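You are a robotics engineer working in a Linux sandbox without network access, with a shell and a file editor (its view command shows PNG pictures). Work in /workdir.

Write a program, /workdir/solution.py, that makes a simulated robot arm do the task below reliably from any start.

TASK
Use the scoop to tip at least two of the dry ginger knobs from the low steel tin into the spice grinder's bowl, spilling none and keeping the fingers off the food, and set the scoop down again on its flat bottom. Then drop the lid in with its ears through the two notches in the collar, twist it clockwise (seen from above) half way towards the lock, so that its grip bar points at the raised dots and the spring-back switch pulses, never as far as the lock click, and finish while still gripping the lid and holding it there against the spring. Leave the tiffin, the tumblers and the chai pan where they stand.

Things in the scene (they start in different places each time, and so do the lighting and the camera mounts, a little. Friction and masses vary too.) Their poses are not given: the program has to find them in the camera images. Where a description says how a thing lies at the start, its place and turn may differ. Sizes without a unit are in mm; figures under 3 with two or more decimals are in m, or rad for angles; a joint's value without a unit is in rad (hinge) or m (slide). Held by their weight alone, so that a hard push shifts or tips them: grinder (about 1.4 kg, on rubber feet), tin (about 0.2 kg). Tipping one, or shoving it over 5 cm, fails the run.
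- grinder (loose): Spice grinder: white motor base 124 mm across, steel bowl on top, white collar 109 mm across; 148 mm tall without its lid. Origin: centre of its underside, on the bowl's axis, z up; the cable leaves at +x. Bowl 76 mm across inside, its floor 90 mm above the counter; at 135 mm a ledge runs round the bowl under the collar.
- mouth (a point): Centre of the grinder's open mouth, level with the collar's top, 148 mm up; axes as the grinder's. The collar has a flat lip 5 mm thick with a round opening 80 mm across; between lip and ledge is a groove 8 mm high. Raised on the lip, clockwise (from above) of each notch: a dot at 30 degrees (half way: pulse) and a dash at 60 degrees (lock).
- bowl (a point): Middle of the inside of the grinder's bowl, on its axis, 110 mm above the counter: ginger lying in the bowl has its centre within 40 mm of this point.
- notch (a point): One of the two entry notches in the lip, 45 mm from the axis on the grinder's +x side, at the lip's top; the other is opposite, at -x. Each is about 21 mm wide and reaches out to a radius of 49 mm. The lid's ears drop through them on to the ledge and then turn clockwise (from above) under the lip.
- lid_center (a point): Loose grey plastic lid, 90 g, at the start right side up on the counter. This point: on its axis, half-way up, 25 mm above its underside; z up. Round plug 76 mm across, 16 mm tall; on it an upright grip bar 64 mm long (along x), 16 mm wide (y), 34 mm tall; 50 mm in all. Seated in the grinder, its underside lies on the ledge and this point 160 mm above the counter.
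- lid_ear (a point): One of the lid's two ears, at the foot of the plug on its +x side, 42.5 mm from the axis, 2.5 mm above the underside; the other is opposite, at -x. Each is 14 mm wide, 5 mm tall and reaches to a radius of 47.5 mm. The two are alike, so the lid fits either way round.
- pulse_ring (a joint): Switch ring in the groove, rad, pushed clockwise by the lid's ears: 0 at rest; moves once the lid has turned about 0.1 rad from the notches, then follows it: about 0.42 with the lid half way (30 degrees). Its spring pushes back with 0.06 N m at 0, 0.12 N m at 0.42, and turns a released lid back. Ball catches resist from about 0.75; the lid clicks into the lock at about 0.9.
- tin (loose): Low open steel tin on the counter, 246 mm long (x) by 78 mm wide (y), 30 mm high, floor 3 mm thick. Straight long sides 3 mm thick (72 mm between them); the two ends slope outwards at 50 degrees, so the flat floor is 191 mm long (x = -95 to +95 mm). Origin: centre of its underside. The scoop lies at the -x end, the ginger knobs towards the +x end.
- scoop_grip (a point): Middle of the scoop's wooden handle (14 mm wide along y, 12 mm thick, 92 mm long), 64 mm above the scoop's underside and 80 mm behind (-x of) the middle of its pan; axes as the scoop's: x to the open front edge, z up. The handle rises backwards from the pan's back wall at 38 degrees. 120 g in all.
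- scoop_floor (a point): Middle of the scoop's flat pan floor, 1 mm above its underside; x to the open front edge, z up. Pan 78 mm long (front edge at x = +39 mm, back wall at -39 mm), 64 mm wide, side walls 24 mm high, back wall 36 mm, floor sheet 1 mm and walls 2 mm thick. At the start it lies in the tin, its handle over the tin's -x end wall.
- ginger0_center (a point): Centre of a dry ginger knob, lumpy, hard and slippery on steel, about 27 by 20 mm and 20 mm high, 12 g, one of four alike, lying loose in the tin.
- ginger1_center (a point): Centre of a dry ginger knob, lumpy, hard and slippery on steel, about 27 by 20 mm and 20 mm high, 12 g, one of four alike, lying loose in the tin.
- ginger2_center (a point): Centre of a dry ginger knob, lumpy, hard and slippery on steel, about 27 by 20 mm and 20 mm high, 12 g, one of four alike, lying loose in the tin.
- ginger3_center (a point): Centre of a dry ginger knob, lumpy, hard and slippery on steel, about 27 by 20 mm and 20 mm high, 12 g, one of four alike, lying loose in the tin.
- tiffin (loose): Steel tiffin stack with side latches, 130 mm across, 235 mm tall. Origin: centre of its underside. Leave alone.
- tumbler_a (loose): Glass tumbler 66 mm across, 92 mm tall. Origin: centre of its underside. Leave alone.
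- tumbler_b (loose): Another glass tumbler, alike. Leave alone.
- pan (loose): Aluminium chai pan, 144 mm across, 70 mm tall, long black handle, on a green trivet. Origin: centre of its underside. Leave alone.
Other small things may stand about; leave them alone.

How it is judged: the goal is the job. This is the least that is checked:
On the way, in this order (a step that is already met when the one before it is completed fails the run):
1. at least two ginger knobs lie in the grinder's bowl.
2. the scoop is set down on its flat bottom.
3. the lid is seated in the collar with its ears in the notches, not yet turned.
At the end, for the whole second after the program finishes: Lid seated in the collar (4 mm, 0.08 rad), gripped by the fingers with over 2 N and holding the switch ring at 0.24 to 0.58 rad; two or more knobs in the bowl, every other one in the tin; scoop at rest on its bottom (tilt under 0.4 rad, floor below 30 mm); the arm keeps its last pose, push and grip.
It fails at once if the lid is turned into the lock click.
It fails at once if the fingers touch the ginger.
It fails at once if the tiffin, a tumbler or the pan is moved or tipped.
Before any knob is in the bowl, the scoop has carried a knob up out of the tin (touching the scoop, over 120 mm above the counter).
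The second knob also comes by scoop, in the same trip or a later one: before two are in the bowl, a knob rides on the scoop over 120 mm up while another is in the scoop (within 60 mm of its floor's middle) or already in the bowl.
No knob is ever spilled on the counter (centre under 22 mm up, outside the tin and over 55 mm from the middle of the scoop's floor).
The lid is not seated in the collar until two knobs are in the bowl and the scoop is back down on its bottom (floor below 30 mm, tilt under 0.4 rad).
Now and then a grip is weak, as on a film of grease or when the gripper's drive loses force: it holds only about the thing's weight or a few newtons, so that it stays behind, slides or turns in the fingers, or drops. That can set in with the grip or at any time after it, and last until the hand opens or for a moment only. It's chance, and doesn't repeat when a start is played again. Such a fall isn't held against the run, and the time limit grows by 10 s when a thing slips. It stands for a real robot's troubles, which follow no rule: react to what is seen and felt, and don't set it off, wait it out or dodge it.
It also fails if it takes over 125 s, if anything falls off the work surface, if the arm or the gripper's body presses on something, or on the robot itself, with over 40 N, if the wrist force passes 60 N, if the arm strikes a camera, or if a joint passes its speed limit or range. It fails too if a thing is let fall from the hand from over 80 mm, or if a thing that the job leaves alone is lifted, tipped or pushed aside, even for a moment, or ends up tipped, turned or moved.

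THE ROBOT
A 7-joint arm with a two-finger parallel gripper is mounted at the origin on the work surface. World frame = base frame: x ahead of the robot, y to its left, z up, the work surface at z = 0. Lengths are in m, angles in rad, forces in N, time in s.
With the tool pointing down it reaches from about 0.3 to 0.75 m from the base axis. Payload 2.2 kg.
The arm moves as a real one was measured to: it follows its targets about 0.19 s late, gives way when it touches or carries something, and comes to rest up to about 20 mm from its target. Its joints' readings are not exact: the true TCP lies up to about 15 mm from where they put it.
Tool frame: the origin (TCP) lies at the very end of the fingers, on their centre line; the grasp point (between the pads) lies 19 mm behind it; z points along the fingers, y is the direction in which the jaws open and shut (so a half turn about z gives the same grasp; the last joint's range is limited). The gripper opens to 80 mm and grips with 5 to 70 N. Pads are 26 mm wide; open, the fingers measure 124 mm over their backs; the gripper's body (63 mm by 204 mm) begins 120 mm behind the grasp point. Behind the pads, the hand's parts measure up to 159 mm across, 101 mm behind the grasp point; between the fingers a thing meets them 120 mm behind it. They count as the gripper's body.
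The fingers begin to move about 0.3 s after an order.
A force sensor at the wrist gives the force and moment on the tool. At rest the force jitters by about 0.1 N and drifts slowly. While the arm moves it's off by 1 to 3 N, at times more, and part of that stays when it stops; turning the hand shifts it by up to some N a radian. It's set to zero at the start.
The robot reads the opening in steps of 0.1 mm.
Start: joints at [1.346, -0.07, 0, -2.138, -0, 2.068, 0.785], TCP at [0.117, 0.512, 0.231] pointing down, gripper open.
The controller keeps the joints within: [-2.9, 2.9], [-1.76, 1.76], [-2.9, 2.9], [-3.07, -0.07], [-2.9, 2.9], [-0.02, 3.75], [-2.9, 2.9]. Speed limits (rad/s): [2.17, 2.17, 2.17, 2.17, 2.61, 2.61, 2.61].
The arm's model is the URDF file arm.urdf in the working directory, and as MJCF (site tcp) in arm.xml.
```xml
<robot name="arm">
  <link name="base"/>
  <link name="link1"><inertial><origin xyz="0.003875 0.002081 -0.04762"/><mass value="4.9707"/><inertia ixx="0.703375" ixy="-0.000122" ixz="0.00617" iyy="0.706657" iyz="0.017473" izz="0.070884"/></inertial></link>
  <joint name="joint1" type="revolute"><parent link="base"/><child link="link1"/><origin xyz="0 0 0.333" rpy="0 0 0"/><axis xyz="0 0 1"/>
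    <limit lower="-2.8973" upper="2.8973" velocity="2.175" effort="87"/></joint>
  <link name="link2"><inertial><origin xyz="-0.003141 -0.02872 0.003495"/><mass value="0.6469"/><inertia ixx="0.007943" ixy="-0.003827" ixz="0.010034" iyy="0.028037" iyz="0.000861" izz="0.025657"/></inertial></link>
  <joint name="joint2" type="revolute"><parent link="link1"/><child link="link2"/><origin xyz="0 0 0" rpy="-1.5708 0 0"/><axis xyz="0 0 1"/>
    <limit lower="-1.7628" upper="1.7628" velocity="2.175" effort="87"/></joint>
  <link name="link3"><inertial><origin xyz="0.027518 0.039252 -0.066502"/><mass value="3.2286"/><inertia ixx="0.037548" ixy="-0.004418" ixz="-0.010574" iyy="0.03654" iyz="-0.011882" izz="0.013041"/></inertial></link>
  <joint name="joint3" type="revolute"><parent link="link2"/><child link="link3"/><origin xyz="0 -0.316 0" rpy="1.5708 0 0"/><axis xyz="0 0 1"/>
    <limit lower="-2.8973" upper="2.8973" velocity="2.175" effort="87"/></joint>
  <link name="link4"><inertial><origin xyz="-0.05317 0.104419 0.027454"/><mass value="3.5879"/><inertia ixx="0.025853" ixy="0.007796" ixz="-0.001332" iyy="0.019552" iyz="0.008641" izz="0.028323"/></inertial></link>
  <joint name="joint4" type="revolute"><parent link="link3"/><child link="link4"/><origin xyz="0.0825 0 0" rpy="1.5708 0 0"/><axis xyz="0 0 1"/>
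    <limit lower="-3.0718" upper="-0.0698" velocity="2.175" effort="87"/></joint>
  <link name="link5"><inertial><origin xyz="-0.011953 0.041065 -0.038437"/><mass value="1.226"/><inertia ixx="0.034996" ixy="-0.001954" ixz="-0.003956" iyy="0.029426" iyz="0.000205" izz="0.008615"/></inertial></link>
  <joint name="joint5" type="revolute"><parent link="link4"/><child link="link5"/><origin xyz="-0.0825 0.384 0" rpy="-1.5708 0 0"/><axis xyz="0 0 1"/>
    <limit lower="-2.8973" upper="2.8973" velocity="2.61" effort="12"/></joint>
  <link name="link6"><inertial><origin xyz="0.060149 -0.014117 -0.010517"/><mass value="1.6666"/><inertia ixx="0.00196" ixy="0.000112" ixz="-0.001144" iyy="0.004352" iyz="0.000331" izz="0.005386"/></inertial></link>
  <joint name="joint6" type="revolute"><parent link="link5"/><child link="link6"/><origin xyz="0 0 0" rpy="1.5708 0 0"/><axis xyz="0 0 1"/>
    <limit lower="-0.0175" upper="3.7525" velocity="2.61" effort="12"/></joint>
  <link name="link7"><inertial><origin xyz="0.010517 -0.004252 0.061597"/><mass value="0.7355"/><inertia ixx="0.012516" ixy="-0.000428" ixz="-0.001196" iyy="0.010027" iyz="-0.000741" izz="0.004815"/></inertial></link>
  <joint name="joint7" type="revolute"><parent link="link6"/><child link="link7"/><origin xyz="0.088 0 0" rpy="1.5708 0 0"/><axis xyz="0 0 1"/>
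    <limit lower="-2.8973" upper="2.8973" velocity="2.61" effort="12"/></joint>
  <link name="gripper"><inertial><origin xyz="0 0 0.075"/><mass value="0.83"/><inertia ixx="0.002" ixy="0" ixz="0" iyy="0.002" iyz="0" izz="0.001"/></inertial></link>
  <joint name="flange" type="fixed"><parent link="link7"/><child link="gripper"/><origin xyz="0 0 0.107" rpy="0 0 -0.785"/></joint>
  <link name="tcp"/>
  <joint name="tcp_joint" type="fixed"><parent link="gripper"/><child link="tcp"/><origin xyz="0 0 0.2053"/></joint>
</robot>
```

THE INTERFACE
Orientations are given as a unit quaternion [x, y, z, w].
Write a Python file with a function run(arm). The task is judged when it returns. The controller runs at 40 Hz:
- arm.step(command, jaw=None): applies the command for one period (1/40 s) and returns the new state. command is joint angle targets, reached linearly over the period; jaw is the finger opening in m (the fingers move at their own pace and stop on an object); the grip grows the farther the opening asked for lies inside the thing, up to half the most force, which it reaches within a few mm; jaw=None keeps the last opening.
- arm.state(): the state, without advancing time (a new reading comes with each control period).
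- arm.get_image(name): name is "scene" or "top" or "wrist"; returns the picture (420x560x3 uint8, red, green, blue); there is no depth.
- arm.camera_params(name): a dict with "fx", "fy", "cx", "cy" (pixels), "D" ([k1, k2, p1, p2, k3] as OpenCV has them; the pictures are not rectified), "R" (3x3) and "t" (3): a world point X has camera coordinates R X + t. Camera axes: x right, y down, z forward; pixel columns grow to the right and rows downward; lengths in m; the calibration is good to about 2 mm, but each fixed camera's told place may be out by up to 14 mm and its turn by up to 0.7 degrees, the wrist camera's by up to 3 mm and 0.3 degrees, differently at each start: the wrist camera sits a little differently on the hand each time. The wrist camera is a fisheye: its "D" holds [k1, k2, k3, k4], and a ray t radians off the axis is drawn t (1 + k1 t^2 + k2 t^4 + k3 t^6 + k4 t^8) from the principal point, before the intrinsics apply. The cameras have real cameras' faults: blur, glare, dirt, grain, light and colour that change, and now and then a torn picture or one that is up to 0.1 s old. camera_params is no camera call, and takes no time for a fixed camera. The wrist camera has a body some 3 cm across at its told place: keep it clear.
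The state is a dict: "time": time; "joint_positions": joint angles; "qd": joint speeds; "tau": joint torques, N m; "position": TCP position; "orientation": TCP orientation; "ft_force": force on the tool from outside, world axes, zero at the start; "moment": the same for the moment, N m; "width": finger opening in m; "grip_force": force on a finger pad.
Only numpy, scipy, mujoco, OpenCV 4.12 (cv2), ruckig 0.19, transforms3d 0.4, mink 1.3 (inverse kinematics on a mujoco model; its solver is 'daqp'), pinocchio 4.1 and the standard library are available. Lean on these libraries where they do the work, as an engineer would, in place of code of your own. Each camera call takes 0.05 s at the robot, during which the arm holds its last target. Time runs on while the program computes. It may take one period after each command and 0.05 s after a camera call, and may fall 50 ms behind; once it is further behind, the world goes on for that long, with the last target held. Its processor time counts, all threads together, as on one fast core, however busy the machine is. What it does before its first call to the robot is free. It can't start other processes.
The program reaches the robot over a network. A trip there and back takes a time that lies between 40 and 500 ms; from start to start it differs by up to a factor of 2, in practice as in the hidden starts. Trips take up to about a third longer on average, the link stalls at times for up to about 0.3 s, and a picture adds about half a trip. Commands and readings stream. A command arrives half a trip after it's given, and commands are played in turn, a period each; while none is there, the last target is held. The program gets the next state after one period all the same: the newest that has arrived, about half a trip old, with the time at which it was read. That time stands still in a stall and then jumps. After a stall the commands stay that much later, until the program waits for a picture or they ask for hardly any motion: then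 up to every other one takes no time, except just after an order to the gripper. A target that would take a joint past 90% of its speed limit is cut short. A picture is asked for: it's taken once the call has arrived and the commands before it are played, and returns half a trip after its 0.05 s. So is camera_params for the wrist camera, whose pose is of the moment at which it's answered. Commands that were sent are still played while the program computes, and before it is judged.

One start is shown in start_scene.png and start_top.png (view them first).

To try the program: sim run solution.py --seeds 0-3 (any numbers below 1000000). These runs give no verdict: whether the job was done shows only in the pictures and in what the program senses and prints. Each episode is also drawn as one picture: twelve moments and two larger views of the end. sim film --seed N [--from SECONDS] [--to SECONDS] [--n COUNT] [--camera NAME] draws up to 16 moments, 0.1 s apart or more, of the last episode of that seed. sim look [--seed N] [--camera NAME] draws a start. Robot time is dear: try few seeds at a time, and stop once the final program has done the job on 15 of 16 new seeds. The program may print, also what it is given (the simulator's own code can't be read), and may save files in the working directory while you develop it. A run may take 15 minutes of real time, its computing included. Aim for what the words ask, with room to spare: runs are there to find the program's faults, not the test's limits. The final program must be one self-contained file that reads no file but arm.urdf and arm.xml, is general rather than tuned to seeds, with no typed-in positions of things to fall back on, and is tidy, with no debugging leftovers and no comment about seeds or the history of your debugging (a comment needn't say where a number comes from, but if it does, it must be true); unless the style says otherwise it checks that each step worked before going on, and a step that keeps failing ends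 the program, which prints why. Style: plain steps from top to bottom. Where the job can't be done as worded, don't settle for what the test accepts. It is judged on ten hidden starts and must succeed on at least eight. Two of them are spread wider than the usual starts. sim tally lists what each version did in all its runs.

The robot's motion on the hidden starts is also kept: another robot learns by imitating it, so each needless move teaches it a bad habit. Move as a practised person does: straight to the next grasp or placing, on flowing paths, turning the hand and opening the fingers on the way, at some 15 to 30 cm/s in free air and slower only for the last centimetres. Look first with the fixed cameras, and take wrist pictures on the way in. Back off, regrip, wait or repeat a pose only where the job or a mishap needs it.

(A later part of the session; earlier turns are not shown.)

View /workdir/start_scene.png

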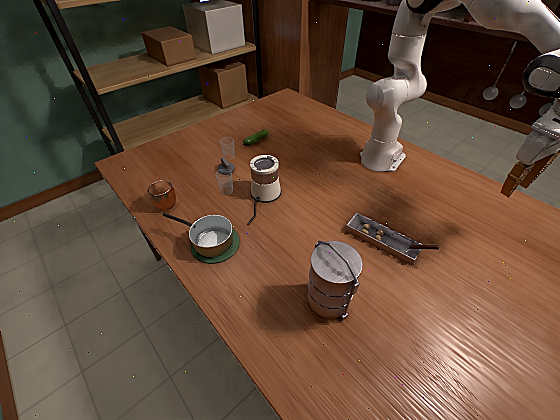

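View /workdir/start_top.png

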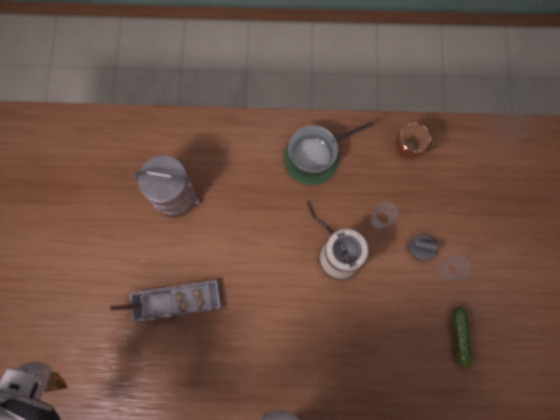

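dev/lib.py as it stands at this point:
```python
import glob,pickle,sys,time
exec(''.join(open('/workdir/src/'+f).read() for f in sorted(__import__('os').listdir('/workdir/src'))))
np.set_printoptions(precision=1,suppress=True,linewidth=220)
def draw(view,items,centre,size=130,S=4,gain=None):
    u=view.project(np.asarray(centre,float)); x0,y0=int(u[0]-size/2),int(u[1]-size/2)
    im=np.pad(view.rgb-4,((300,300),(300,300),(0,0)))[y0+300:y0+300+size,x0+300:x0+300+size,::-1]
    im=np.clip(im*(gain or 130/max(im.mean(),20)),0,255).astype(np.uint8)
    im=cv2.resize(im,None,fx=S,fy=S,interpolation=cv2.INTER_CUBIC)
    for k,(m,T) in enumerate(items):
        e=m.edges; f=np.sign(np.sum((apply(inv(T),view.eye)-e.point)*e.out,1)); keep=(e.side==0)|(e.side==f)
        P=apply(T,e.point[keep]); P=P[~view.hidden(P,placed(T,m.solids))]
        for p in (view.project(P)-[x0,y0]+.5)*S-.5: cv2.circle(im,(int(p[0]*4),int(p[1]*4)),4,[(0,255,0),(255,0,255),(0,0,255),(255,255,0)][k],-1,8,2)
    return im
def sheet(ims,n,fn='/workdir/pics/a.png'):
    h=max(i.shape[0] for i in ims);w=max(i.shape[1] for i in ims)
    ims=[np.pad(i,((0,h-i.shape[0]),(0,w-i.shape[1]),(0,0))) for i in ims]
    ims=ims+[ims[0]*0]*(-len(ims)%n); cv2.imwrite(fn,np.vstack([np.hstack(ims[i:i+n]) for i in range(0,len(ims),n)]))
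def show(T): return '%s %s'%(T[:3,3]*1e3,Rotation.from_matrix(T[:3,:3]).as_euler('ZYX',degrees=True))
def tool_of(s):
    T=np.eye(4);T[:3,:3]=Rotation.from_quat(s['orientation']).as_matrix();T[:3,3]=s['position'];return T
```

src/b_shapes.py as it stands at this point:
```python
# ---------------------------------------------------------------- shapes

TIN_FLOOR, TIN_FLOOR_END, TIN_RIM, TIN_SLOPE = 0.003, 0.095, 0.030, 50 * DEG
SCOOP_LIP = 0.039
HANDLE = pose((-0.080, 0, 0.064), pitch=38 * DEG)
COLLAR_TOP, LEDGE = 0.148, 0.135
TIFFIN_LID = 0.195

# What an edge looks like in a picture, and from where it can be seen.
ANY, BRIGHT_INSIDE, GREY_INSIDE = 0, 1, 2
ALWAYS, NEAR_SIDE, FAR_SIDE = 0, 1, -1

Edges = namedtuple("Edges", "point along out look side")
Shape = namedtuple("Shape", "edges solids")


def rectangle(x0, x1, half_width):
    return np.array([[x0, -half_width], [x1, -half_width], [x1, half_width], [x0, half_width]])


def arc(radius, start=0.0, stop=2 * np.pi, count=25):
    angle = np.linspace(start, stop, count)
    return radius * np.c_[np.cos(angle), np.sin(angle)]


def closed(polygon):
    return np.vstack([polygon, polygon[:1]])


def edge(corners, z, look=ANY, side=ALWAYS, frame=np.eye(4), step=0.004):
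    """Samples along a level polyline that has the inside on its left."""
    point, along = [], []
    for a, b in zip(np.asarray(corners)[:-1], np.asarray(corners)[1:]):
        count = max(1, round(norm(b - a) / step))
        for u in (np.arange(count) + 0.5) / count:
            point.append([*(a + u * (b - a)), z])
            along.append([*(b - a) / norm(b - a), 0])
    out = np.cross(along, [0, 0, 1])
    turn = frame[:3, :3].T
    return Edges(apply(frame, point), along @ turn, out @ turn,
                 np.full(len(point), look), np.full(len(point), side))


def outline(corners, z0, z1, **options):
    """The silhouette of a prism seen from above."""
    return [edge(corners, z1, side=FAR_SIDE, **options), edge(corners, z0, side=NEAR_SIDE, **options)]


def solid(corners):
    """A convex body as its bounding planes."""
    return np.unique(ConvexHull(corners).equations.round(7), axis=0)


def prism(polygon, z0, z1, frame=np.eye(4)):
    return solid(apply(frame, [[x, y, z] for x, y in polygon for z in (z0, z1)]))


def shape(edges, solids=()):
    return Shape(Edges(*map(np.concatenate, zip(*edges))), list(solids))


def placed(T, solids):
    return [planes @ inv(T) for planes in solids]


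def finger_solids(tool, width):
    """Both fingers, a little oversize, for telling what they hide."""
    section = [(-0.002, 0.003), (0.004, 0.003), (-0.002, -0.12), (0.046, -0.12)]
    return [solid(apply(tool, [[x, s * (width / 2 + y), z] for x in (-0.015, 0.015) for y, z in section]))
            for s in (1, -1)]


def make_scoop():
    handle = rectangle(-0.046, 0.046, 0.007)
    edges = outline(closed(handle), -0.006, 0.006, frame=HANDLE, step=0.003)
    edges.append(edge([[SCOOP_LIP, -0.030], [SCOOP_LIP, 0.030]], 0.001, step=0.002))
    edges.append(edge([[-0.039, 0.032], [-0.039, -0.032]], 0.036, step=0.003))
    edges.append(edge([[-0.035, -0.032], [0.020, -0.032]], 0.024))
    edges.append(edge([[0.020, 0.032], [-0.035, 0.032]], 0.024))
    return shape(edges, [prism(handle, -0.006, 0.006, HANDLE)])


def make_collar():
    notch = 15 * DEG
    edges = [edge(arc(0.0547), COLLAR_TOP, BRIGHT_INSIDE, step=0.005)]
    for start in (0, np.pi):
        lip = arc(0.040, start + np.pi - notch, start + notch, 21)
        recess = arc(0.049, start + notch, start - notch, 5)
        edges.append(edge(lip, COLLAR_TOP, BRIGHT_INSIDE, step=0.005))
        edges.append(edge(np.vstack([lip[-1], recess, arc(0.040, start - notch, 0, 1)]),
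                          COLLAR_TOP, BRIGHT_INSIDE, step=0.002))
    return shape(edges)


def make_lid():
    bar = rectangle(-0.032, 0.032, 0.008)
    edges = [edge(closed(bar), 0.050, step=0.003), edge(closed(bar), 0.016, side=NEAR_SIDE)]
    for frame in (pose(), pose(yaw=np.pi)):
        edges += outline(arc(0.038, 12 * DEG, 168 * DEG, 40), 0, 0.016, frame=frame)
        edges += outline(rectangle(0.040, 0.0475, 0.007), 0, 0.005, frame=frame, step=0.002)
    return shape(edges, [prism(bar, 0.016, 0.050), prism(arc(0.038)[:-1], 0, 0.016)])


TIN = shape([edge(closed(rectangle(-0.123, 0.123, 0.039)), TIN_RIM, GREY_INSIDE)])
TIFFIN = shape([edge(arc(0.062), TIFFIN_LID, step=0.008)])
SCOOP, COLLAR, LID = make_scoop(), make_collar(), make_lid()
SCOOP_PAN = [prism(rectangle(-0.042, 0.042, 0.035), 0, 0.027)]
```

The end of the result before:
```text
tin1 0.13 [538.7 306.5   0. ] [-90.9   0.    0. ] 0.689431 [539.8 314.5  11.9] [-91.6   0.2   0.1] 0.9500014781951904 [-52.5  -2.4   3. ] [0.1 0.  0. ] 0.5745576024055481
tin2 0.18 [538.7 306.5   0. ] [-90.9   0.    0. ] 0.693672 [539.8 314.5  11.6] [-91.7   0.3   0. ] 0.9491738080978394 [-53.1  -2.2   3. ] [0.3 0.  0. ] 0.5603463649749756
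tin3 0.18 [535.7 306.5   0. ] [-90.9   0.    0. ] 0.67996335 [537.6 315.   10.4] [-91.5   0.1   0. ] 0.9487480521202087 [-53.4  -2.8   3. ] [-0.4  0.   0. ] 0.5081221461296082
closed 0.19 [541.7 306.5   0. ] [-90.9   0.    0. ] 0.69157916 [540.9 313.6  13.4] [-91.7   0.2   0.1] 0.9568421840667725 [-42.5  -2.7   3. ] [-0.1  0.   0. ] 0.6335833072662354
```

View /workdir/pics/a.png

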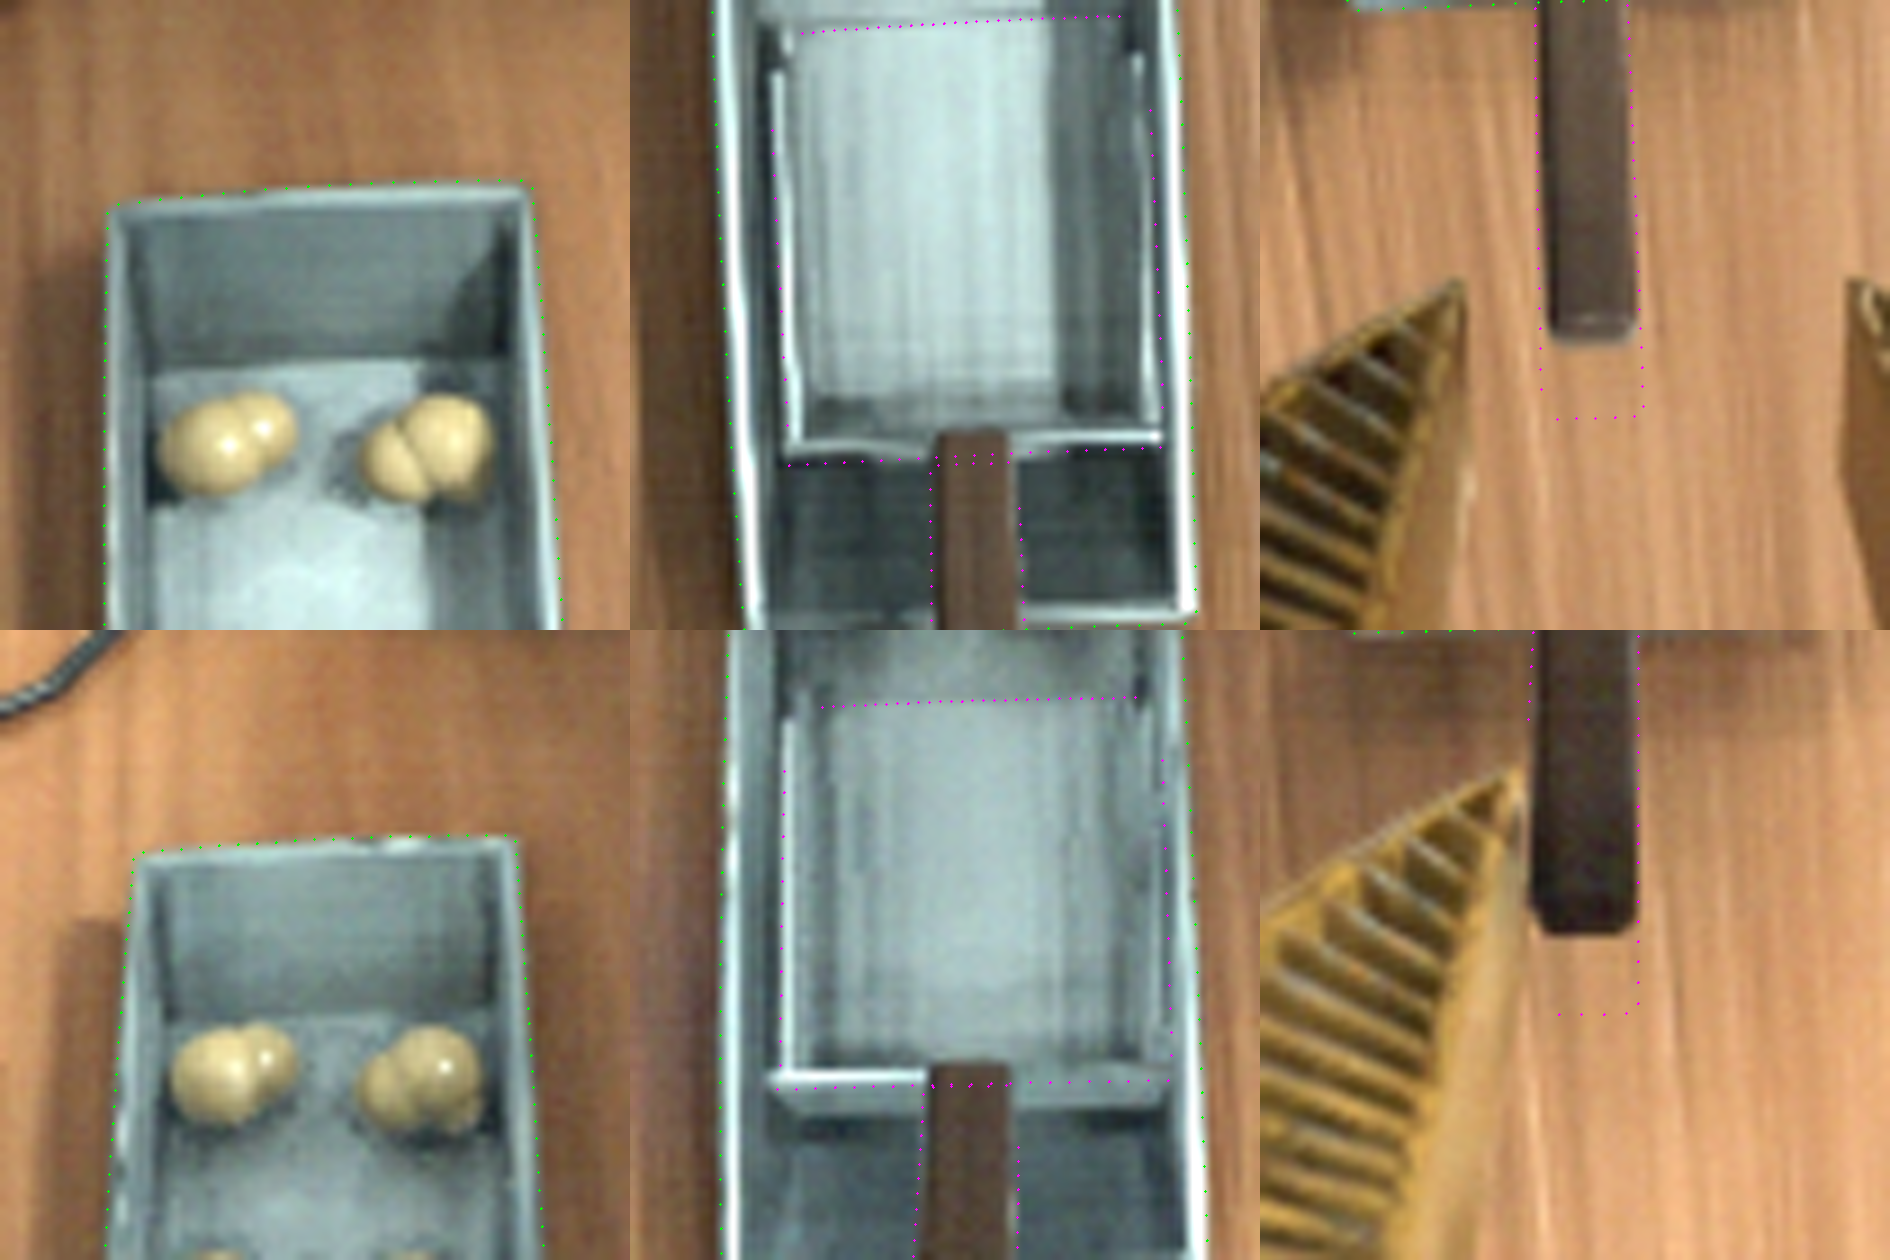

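```bash
cd /workdir; cat > dev/t2.py <<'E'
from lib import *
d=pickle.load(open(sorted(glob.glob('data/p1*'))[0],'rb'));P={p['tag']:p for p in d['pics']}
def V(t):
    p=P[t];return View(p['im'],p['p'],camera_pose(p['p']),[])
tin=pose((.54,.3145,.0095),-91.6*DEG)
ims=[]
for k in ['start','scene','top','gr2','closed','tin2']:
    v=V(k);c=find_tin(Plan(v,tin[:3,3],.2,.003,.005),heading(tin)+np.arange(-2,3,1)*DEG)
    f=fit(v,TIN,[c.pose],spread(.004,.005,1*DEG,.5*DEG));s=f.pose@pose((-.052,-.002,.003),.01)
    print(k,show(f.pose),f.support,apply(inv(f.pose),v.eye)*1e3)
    v.rgb=P[k]['im'].astype(np.float32)+4
    n=120 if k=='tin2' else 80
    ims.append(draw(v,[(TIN,f.pose),(SCOOP,s)],apply(f.pose,(-.08,0,.04)),n,720//n))
sheet(ims,3)
E
python dev/t2.py
```

View /workdir/pics/a.png

```text
start [535.7 325.3   7.7] [-92.3  -0.1   0.3] 0.8485089540481567 [-248.4 -414.3  408.3]
scene [540.4 312.2   2.3] [-92.7   0.1   0.1] 0.8281382322311401 [-238.2  522.4  771. ]
top [513.1 331.3   7.5] [-93.9   0.1   0.1] 0.36330845952033997 [ 344.6 -240.9 1524.9]
gr2 [527.2 306.9  12.1] [-91.8   0.    0. ] 0.9317811131477356 [291.9  24.8 362.6]
closed [540.9 313.7  13.2] [-91.7   0.2   0.1] 0.9568634033203125 [-75.7 -14.8 422.6]
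tin2 [539.9 314.6  11.6] [-91.6   0.2   0. ] 0.948874294757843 [-70.5 -11.4 314.1]
```

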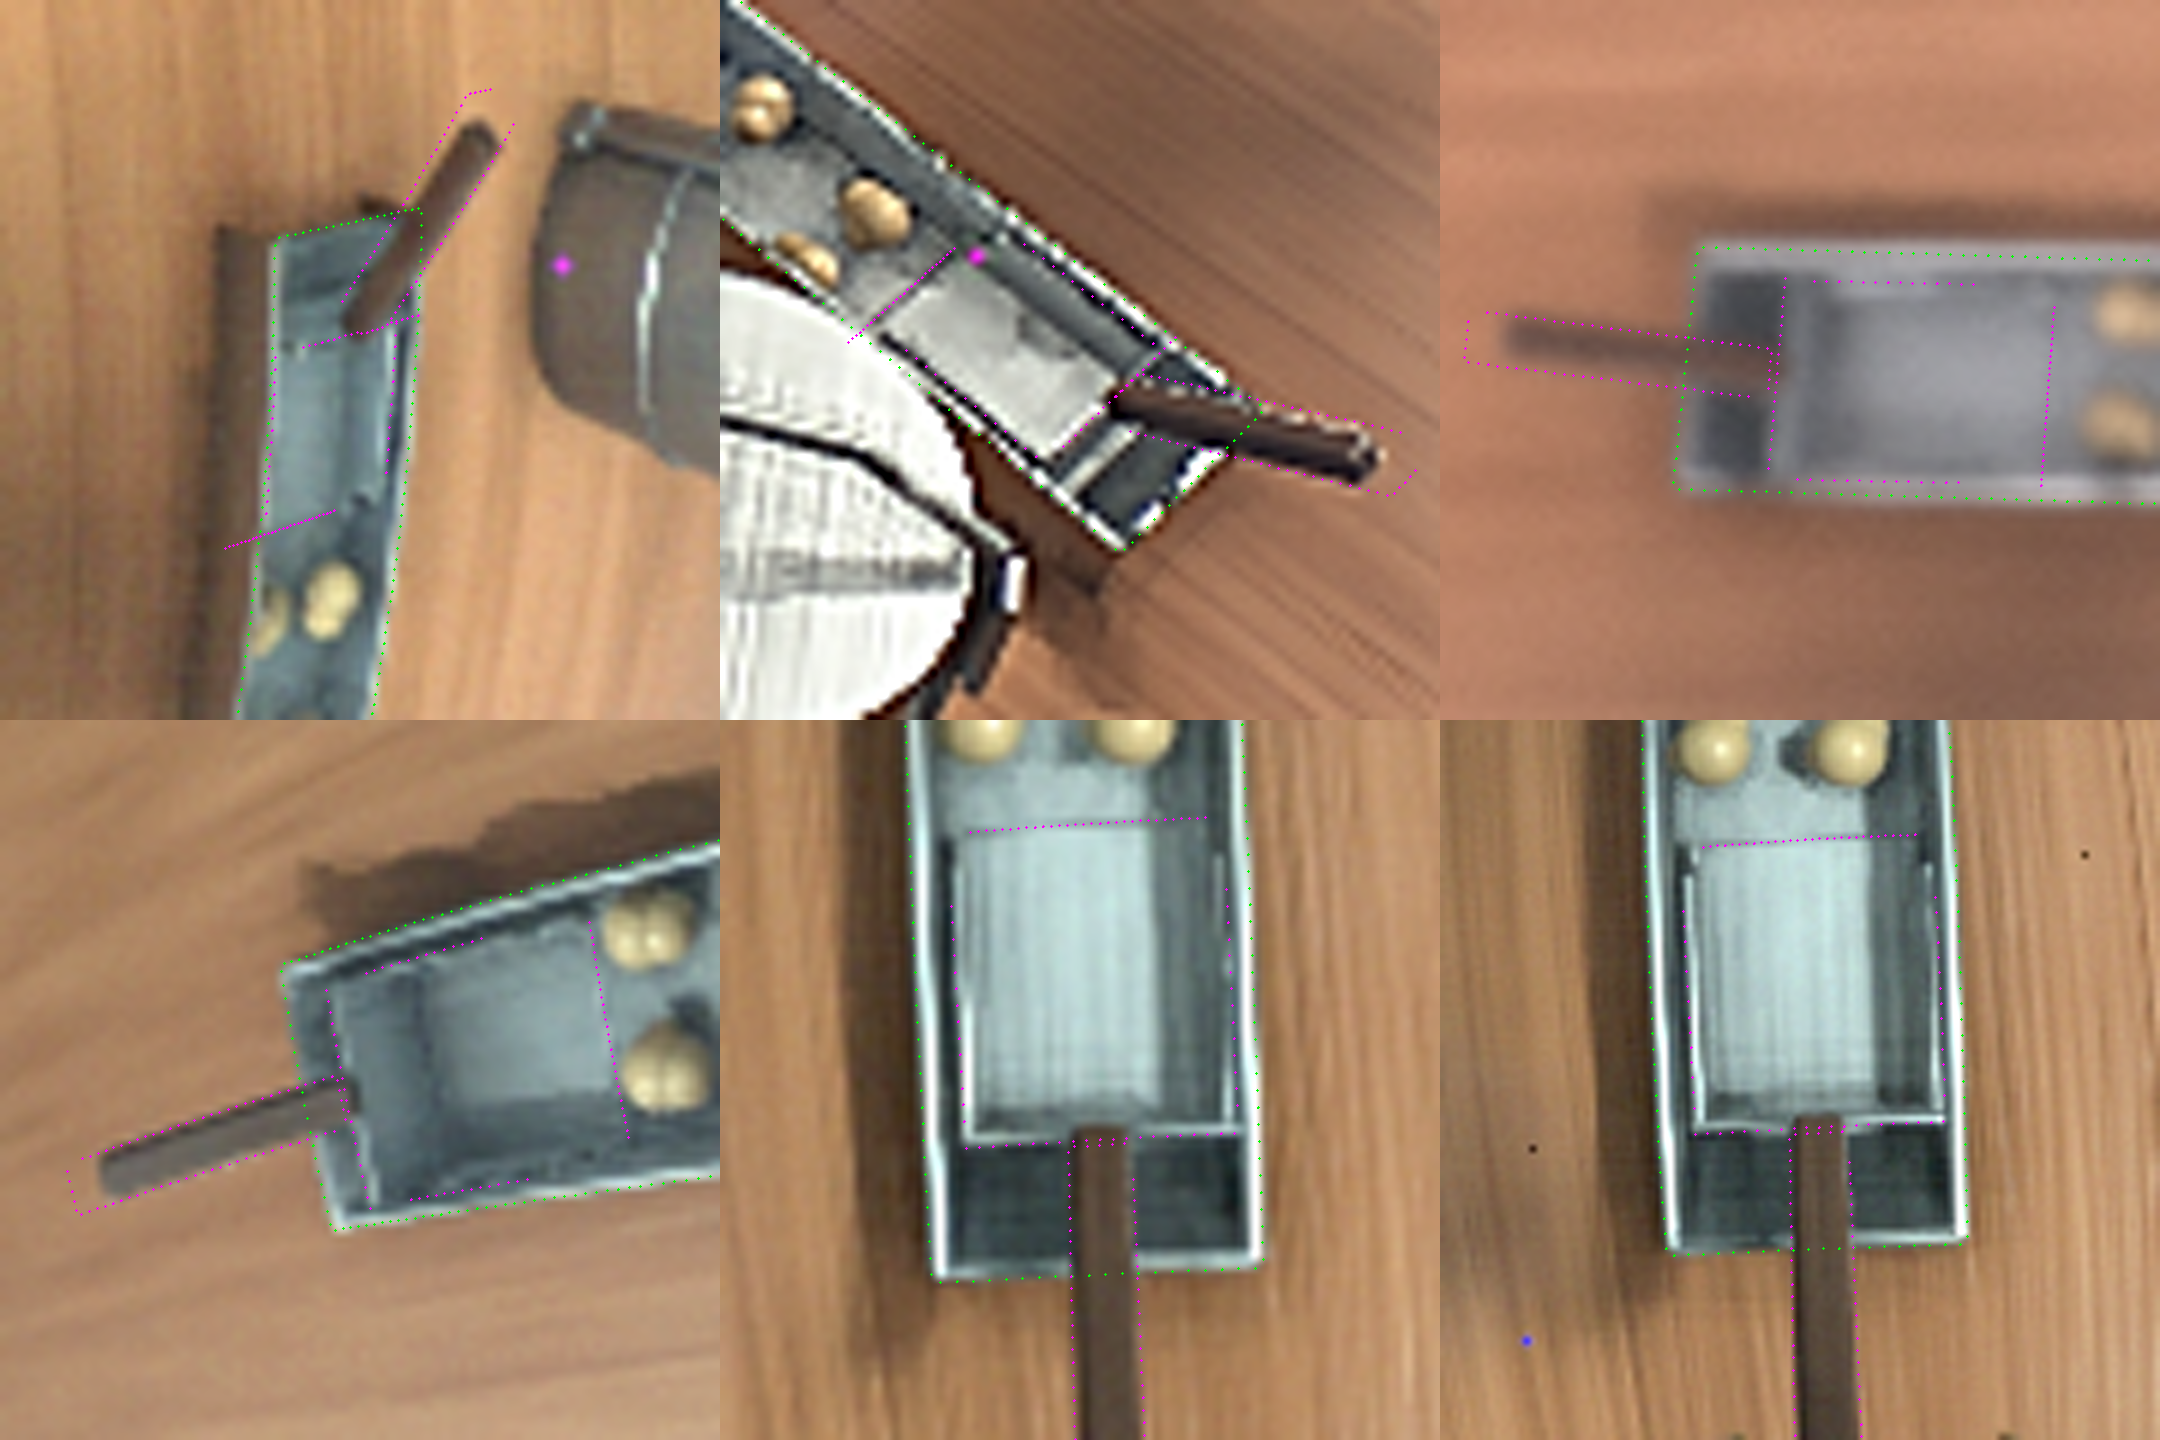

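```bash
cd /workdir; sed -i 's/handle = rectangle(-0.046, 0.046, 0.007)/handle = rectangle(-0.039, 0.050, 0.007)/; s/rectangle(-0.123, 0.123, 0.039)), TIN_RIM/rectangle(-0.1238, 0.1238, 0.0397)), TIN_RIM/' src/b_shapes.py
cat > src/d_robot.py <<'E'
# ---------------------------------------------------------------- the arm

PERIOD = 1 / 40
FREE, CARRY, NEAR, TOUCH = 0.30, 0.20, 0.10, 0.04  # tool speeds, m/s
JOINT_SPEED = 1.4

# The arm's springs, dampers, dry friction and unbalanced weight, as measured on it.
JOINT_STIFFNESS, TOOL_STIFFNESS = np.array([40, 30, 50, 25, 35, 25, 10.0]), np.repeat([400, 15.0], 3)
JOINT_DAMPING, TOOL_DAMPING = np.array([4, 6, 5, 5, 3, 2, 1.0]), np.repeat([37, 2.0], 3)
FRICTION = np.array([0.9, 0.8, 1.1, 1.0, 0.8, 0.68, 0.52])
UNBALANCE = np.array([-0.3, -1.6, -0.15, 1.15, 0, 0.1, 0])


class Robot:
    """Flowing tool paths on a soft arm with sticky joints."""

    def __init__(self, arm):
        self.model = mujoco.MjModel.from_xml_path("arm.xml")
        self.data = mujoco.MjData(self.model)
        self.solver = mink.Configuration(self.model)
        self.reach = mink.FrameTask("tcp", "site", position_cost=1.0, orientation_cost=0.3)
        self.posture = mink.PostureTask(self.model, cost=0.002 * np.array([0, 0, 1, 0, 0.5, 0, 0]))
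        self.posture.set_target(np.zeros(7))
        self.hard_limits = [mink.ConfigurationLimit(self.model, min_distance_from_limits=0.08)]
        self.easy_limits = [mink.ConfigurationLimit(self.model, min_distance_from_limits=0.25)]

        self.arm, self.state = arm, arm.state()
        self.q = np.array(self.state["joint_positions"])
        self.sense = np.zeros(7)  # which way each joint last moved
        self.unbalance = UNBALANCE.copy()
        self.payload = 0.0
        self.recent = deque([self.q], maxlen=32)
        self.lens = arm.camera_params("wrist")
        self.mount = inv(self.tool) @ camera_pose(self.lens)

    @property
    def tool(self):
        """The tool's pose by the joints' readings."""
        T = np.eye(4)
        T[:3, :3] = Rotation.from_quat(self.state["orientation"]).as_matrix()
        T[:3, 3] = self.state["position"]
        return T

    def forward(self, q):
        self.solver.update(q)
        return self.solver.get_transform_frame_to_world("tcp", "site").as_matrix()

    def solve(self, T, seed, rounds, easy=False):
        """Joints for a pose, near the seed; if easy, with the elbow swung out only as far
        as it takes to keep the joints well inside their ranges."""
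        self.solver.update(seed)
        self.reach.set_target(mink.SE3.from_matrix(T))
        tasks, limits = ([self.reach, self.posture], self.easy_limits) if easy else ([self.reach], self.hard_limits)
        for _ in range(rounds):
            step = mink.solve_ik(self.solver, tasks, 1.0, "daqp", damping=1e-5, limits=limits)
            self.solver.integrate_inplace(step / max(1, abs(step).max() / 0.3), 1.0)
            if abs(step).max() < 0.002:
                break
        return self.solver.q

    def joints_for(self, T, seed):
        """Easy joints for a pose, with the last joint on the turn that lies inside its range."""
        seed = seed.copy()
        start = self.forward(seed)
        swing = wrap(np.arctan2(T[1, 3], T[0, 3]) - np.arctan2(start[1, 3], start[0, 3]))
        seed[0] = np.clip(seed[0] + swing, -2.6, 2.6)
        seed[6] = np.clip(seed[6] + swing - wrap(heading(T) - heading(start)), -2.6, 2.6)
        return self.solve(T, seed, 25, easy=True)

    def path(self, stops, blend, reposture):
        """Joint samples, a period apart, along straight lines with rounded corners."""
        samples, times = [self.q], [0.0]
        start = self.forward(self.q)
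        for goal, speed in stops:
            first = samples[-1]
            last = self.joints_for(goal, first) if reposture else self.solve(goal, first, 10)
            if norm(self.forward(last)[:3] - goal[:3]) > 0.02:
                raise Failure(f"the arm can't reach {goal[:3, 3].round(3)}")
            ends = Rotation.from_matrix([start[:3, :3], goal[:3, :3]])
            length, angle = norm(goal[:3, 3] - start[:3, 3]), (ends[0].inv() * ends[1]).magnitude()
            count = 1 + int(max(length / 0.03, abs(last - first).max() / 0.2))
            duration = max(length / speed, 0.15 * angle / speed, abs(last - first).max() / JOINT_SPEED, 0.01)
            for u in np.arange(1, count + 1) / count:
                T = np.eye(4)
                T[:3, :3] = Slerp([0, 1], ends)(u).as_matrix()
                T[:3, 3] = (1 - u) * start[:3, 3] + u * goal[:3, 3]
                q = self.solve(T, (1 - u) * first + u * last, 6) if u < 1 else last
                times.append(times[-1] + max(duration / count, abs(q - samples[-1]).max() / JOINT_SPEED))
                samples.append(q)
            start = goal
        clock = np.arange(-blend / 2, times[-1] + blend / 2 + PERIOD, PERIOD)
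        joints = np.column_stack([np.interp(clock, times, joint) for joint in np.transpose(samples)])
        window = np.hanning(round(blend / PERIOD) + 1)
        return convolve1d(joints, window / window.sum(), axis=0, mode="nearest")

    def step(self, q, speed=np.zeros(7), acceleration=np.zeros(7), jaw=None):
        """One period towards q: the target leads q by what the arm's springs must stretch."""
        model, data = self.model, self.data
        data.qpos[:], data.qvel[:], data.qacc[:] = q, 0, 0
        mujoco.mj_inverse(model, data)
        weight = data.qfrc_inverse.copy()
        data.qvel[:], data.qacc[:] = speed, acceleration
        mujoco.mj_inverse(model, data)
        flange, tip = np.zeros((6, 7)), np.zeros((3, 7))
        mujoco.mj_jacBody(model, data, flange[:3], flange[3:], model.nbody - 1)
        mujoco.mj_jacSite(model, data, tip, None, 0)
        stiffness = np.diag(JOINT_STIFFNESS) + flange.T * TOOL_STIFFNESS @ flange
        damping = np.diag(JOINT_DAMPING) + flange.T * TOOL_DAMPING @ flange

        self.sense = np.clip(self.sense + np.clip((q - self.q) / 0.0004, -0.4, 0.4), -1, 1)
        torque = (data.qfrc_inverse - weight + damping @ speed + FRICTION * self.sense
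                  + self.unbalance + self.payload * tip[2])
        target = np.clip(q + np.linalg.solve(stiffness, torque), *(model.jnt_range + [0.02, -0.02]).T)
        self.q = q
        self.recent.append(q)
        self.state = self.arm.step(target, jaw)

    def move(self, *stops, jaw=None, blend=0.5, reposture=False):
        """Through the stops, each a tool pose and the speed on the way to it."""
        joints = self.path(stops, blend, reposture)
        speeds = np.gradient(joints, PERIOD, axis=0)
        for q, speed, acceleration in zip(joints, speeds, np.gradient(speeds, PERIOD, axis=0)):
            self.step(q, speed, acceleration, jaw)

    def wait(self, seconds, jaw=None):
        for _ in range(round(seconds / PERIOD)):
            self.step(self.q, jaw=jaw)

    def set_jaw(self, opening):
        """Open or shut the fingers and wait until they have stopped; returns the opening."""
        self.wait(0.5, opening)
        first, widths = self.state["width"], deque(maxlen=6)
        for _ in range(80):
            self.step(self.q)
            widths.append(self.state["width"])
            arrived = abs(widths[-1] - opening) < 0.002 or self.state["grip_force"] > 1
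            if arrived and len(widths) == widths.maxlen and np.ptp(widths) < 0.0004:
                break
        return self.state["width"]

    def look(self):
        """A wrist picture, taken at rest."""
        self.wait(0.1)
        image = self.arm.get_image("wrist")
        self.state = self.arm.state()
        return View(image, self.lens, self.tool @ self.mount, finger_solids(self.tool, self.state["width"]))

    def look_from_top(self):
        params = self.arm.camera_params("top")
        return View(self.arm.get_image("top"), params, camera_pose(params))


E
cat > src/e_job.py <<'E'
def scoop_at(frame, x, z, pitch):
    return frame @ pose((x, 0, z), pitch=pitch) @ pose((-SCOOP_LIP, 0, 0))

def run(arm):
    robot = Robot(arm)
    layout = survey(robot.look_from_top())
    tin = layout.tin
    robot.move((tin @ pose((-0.125, 0, 0.15)) @ DOWN, FREE), jaw=0.04, reposture=True)
    view = robot.look()
    c = find_tin(Plan(view, tin[:3, 3], 0.2, 0.003), heading(tin) + np.arange(-3, 4, 2) * DEG)
    tin = fit(view, TIN, [c.pose], spread(0.003, 0.008, DEG, 0.3 * DEG)).pose
    shift = tin[:3, 3] - layout.tin[:3, 3]
    scoop = fit(view, SCOOP, [tin @ pose((-0.052, 0, TIN_FLOOR))], [0.004, 0.002, 0, 0, 0, DEG]).pose
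    grip = pose((-0.078, 0, 0.044)) @ DOWN
    robot.move((raised(scoop @ grip, 0.025), CARRY), (scoop @ grip, NEAR))
    print('width', robot.set_jaw(0.0), robot.state['grip_force'])
    print('grip', (inv(scoop) @ robot.tool)[:3].round(4))
    g = inv(scoop) @ robot.tool
    grip = pose((g[0, 3], 0, g[2, 3]), pitch=pitch_of(g)) @ DOWN
    robot.look()
    lip = (inv(tin) @ scoop)[0, 3] + SCOOP_LIP
    stops = [(scoop_at(tin, lip + 0.01, 0.002, 4 * DEG), NEAR), (scoop_at(tin, 0.075, 0.002, 4 * DEG), 0.08),
             (scoop_at(tin, 0.096, 0.002, 4 * DEG), TOUCH), (scoop_at(tin, 0.114, 0.026, -13 * DEG), 0.06),
             (scoop_at(tin, 0.112, 0.06, -15 * DEG), NEAR), (scoop_at(tin, 0.105, 0.19, -15 * DEG), CARRY)]
    robot.move(*[(T @ grip, v) for T, v in stops], blend=0.4)
    robot.payload = 1.6
    view = robot.look()
    c = find_grinder(Plan(view, layout.grinder[:3, 3] + shift, 0.13, 0.003, shift[2]))
    grinder = fit(view, COLLAR, [pose(c.pose[:3, 3], heading(layout.grinder))], spread(0.003, 0.005, 4 * DEG)).pose
    yaw = heading(tin) + 10 * DEG
    mouth = pose(grinder[:3, 3] + (0, 0, COLLAR_TOP), yaw)
    robot.move((scoop_at(mouth, -0.017, 0.028, -12 * DEG) @ grip, CARRY), reposture=True, blend=0.7)
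    view = robot.look()
    grinder = fit(view, COLLAR, [grinder], spread(0.003, 0.003, 2 * DEG), placed(robot.tool @ inv(grip), SCOOP_PAN)).pose
    mouth = pose(grinder[:3, 3] + (0, 0, COLLAR_TOP), yaw)
    robot.move((scoop_at(mouth, -0.017, 0.013, 5 * DEG) @ grip, NEAR), (scoop_at(mouth, -0.017, 0.008, 40 * DEG) @ grip, 0.07))
    robot.payload = 1.2
    robot.wait(0.3)
    robot.look()
    spot = tin @ pose((0.05, -0.125, 0), 10 * DEG)
    robot.move((scoop_at(mouth, -0.075, 0.025, 25 * DEG) @ grip, CARRY), (raised(spot, 0.1) @ grip, FREE),
               (raised(spot, 0.015) @ grip, CARRY), (raised(spot, -0.006) @ grip, TOUCH), reposture=True)
    robot.payload = 0
    robot.look()
    robot.set_jaw(0.04)
    here = robot.tool
    lid = pose(shift) @ layout.lid
    def turn(T): return np.arctan2(T[1, 3], T[0, 3])
    lid = pose(lid[:3, 3], turn(lid) + wrap(heading(lid) - turn(lid), np.pi))
    robot.move((raised(here, 0.07), CARRY), (pose((*here[:2, 3], 0.2), heading(here)) @ DOWN, FREE), (raised(lid, 0.2) @ DOWN, FREE), (raised(lid, 0.11) @ DOWN, FREE), reposture=True)
    view = robot.look()
    c = find_lid(Plan(view, lid[:3, 3], 0.12, 0.003, shift[2]))
    lid = fit(view, LID, every_turn(pose(c.pose[:3, 3], heading(lid))), spread(0.003, 0.006, 3 * DEG)).pose
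    grip = pose((0, 0, 0.025)) @ DOWN
    robot.move((raised(lid, 0.035) @ grip, CARRY), (lid @ grip, NEAR))
    print('width', robot.set_jaw(0.0), robot.state['grip_force'])
    g = inv(lid) @ robot.tool; print('grip', g[:3].round(4))
    grip = pose((g[0, 3], 0, g[2, 3]), pitch=pitch_of(g)) @ DOWN
    robot.payload = 0.9
    robot.look()
    seat = pose(grinder[:3, 3], turn(grinder) + wrap(heading(grinder) - turn(grinder), np.pi))
    robot.move((raised(lid, 0.175) @ grip, FREE), (raised(seat, 0.175) @ grip, FREE), (raised(seat, 0.165) @ grip, NEAR), reposture=True)
    view = robot.look()
    held = fit(view, LID, [robot.tool @ inv(grip)], spread(0.002, 0.002, DEG, 0.5 * DEG))
    f = fit(view, COLLAR, [seat], spread(0.004, 0.004, 2 * DEG), placed(held.pose, LID.solids))
    print(held.support, f.support, (inv(f.pose) @ held.pose)[:3].round(4))
    seat, grip = f.pose, inv(held.pose) @ robot.tool
    robot.move((raised(seat, 0.156) @ grip, TOUCH), (raised(seat, 0.130) @ grip, TOUCH))
    robot.look()
    print('seat', (inv(seat) @ robot.tool @ inv(grip))[:3].round(4))
    if (inv(seat) @ robot.tool @ inv(grip))[2, 3] < 0.14:
        robot.move((raised(seat, 0.131) @ pose(yaw=-30 * DEG) @ grip, NEAR))
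        robot.look()
E
cat > dev/rec.py <<'E'

# ---- development recorder
import pickle as _pk, time as _tm, traceback as _tb
_run, _fit, _step = run, fit, Robot.step
_D = dict(log=[], pics=[], fits=[], out=[])
class _Arm:
    def __init__(s, a): s.a = a
    def state(s): return s.a.state()
    def camera_params(s, n):
        p = s.a.camera_params(n); _D[n] = p; return p
    def step(s, c, jaw=None):
        st = s.a.step(c, jaw); _D['log'].append(dict(st, cmd=np.array(c), jaw=jaw)); return st
    def get_image(s, n):
        im = s.a.get_image(n); _D['pics'].append(dict(cam=n, im=im, st=s.a.state(), k=len(_D['log']))); return im
def fit(view, model, guesses, sp, blockers=(), **kw):
    r = _fit(view, model, guesses, sp, blockers, **kw)
    name = [k for k in ('TIN', 'TIFFIN', 'SCOOP', 'COLLAR', 'LID') if globals()[k] is model]
    _D['fits'].append(dict(pic=len(_D['pics']) - 1, model=name[0] if name else '?', pose=r.pose, support=r.support, guess=list(guesses), spread=np.array(sp), blockers=list(blockers), cam=inv(view.to_camera)))
    return r
def _st(self, q, *a, **k):
    _step(self, q, *a, **k); _D['mount'] = self.mount
    _D['log'][-1].update(ref=q.copy(), sense=self.sense.copy(), unb=self.unbalance.copy(), payload=self.payload, fr=np.array(getattr(self, 'friction', FRICTION)))
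Robot.step = _st
def run(arm):
    try: _run(_Arm(arm))
    except Exception: print(_tb.format_exc()[-700:])
    finally:
        fn = '/workdir/data/r_%d.pkl' % (_tm.time_ns() // 1000); _pk.dump(_D, open(fn, 'wb')); print('SAVED', fn)
E
cat > dev/go.sh <<'E'
#!/bin/bash
# usage: go.sh seeds ; builds solution.py, runs it with the recorder, files the records by seed
cd /workdir; cat src/*.py > solution.py; cat solution.py ${2:-} dev/rec.py > dev/recorded.py
sim run dev/recorded.py --seeds $1 > data/last.txt 2>&1
python - <<'P'
import re,os
s=None
for l in open('/workdir/data/last.txt'):
    m=re.match(r'seed (\d+)',l)
    if m: s=m.group(1)
    m=re.search(r'SAVED (\S+)',l)
    if m: os.replace(m.group(1),f'/workdir/data/s{s}.pkl')
    else: print(l,end='')
P
E
chmod +x dev/go.sh
cat > dev/t3.py <<'E'
from lib import *
d=pickle.load(open(sorted(glob.glob('data/p1*'))[0],'rb'));P={p['tag']:p for p in d['pics']}
class A:
    def state(s): return P['start']['st']
    def camera_params(s,n): return P['start']['p']
r=Robot(A());q0=r.q.copy()
np.set_printoptions(precision=2)
for x,y,yaw in [(.52,.2,-90),(.38,.33,-110),(.36,.36,-120),(.64,.33,-110),(.64,.1,-70),(.4,.1,-110),(.66,.36,-70)]:
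    tin=pose((x,y,0),yaw*DEG);r.q=q0
    try:
        t=time.process_time();J=r.path([(tin@pose((-.125,0,.15))@DOWN,FREE)],.5,True);print(x,y,yaw,len(J)/40,J[-1],abs(np.diff(J,2,axis=0)).max()*1600,'%.2f'%(time.process_time()-t))
        r.q=J[-1];grip=pose((-.078,0,.044))@DOWN
        J=r.path([(scoop_at(tin,*a)@grip,.1) for a in [(-.013,.003,0),(.096,0,.07),(.114,.026,-.23),(.105,.19,-.26)]],.5,False);print('   ',J[-1],J[:,6].max(),abs(np.diff(J,2,axis=0)).max()*1600)
    except Failure as e: print(x,y,yaw,e)
E
python dev/t3.py
```

```text
0.52 0.2 -90 2.05 [ 1.41  0.43 -0.94 -1.9   0.41  2.12  2.65] 5.5999999999997385 0.02
    [ 1.56  0.4  -1.17 -1.9   0.13  1.95  2.7 ] 2.70200967916904 3.5014930339983152
0.38 0.33 -110 3.05 [ 0.36  0.31  0.5  -1.9  -0.18  2.17 -2.65] 5.600000000000271 0.02
    [ 0.28  0.18  0.55 -1.91 -0.2   1.81 -2.68] -2.5801673911313463 4.414512981265517
0.36 0.36 -120 2.95 [ 0.84  0.32 -0.   -1.84 -0.    2.16 -2.57] 5.600000000000271 0.02
    [ 0.83  0.19 -0.01 -1.85 -0.06  1.79 -2.56] -2.5495242349694034 4.543343617963558
0.64 0.33 -110 the arm can't reach [0.68 0.45 0.15]
0.64 0.1 -70 2.425 [ 0.35  0.33 -0.   -1.82 -0.    2.15  2.36] 3.8668607052947834 0.02
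    [ 0.43  0.3  -0.16 -1.76 -0.24  2.06  2.4 ] 2.426848898068324 3.7145422748814383
0.4 0.1 -110 3.025 [ 1.96 -0.55 -1.43 -2.32 -0.65  2.12 -2.65] 5.600000000000271 0.02
    [ 1.59 -0.43 -1.09 -2.3  -0.56  1.82 -2.78] -2.59306835068069 8.056769012677734
0.66 0.36 -70 2.3 [ 0.69  0.91 -0.06 -0.88  0.05  1.78  2.65] 5.548354804583688 0.02
    [ 0.72  0.87 -0.19 -0.83 -0.11  1.63  2.61] 2.649435917889748 2.5423316640249993
```

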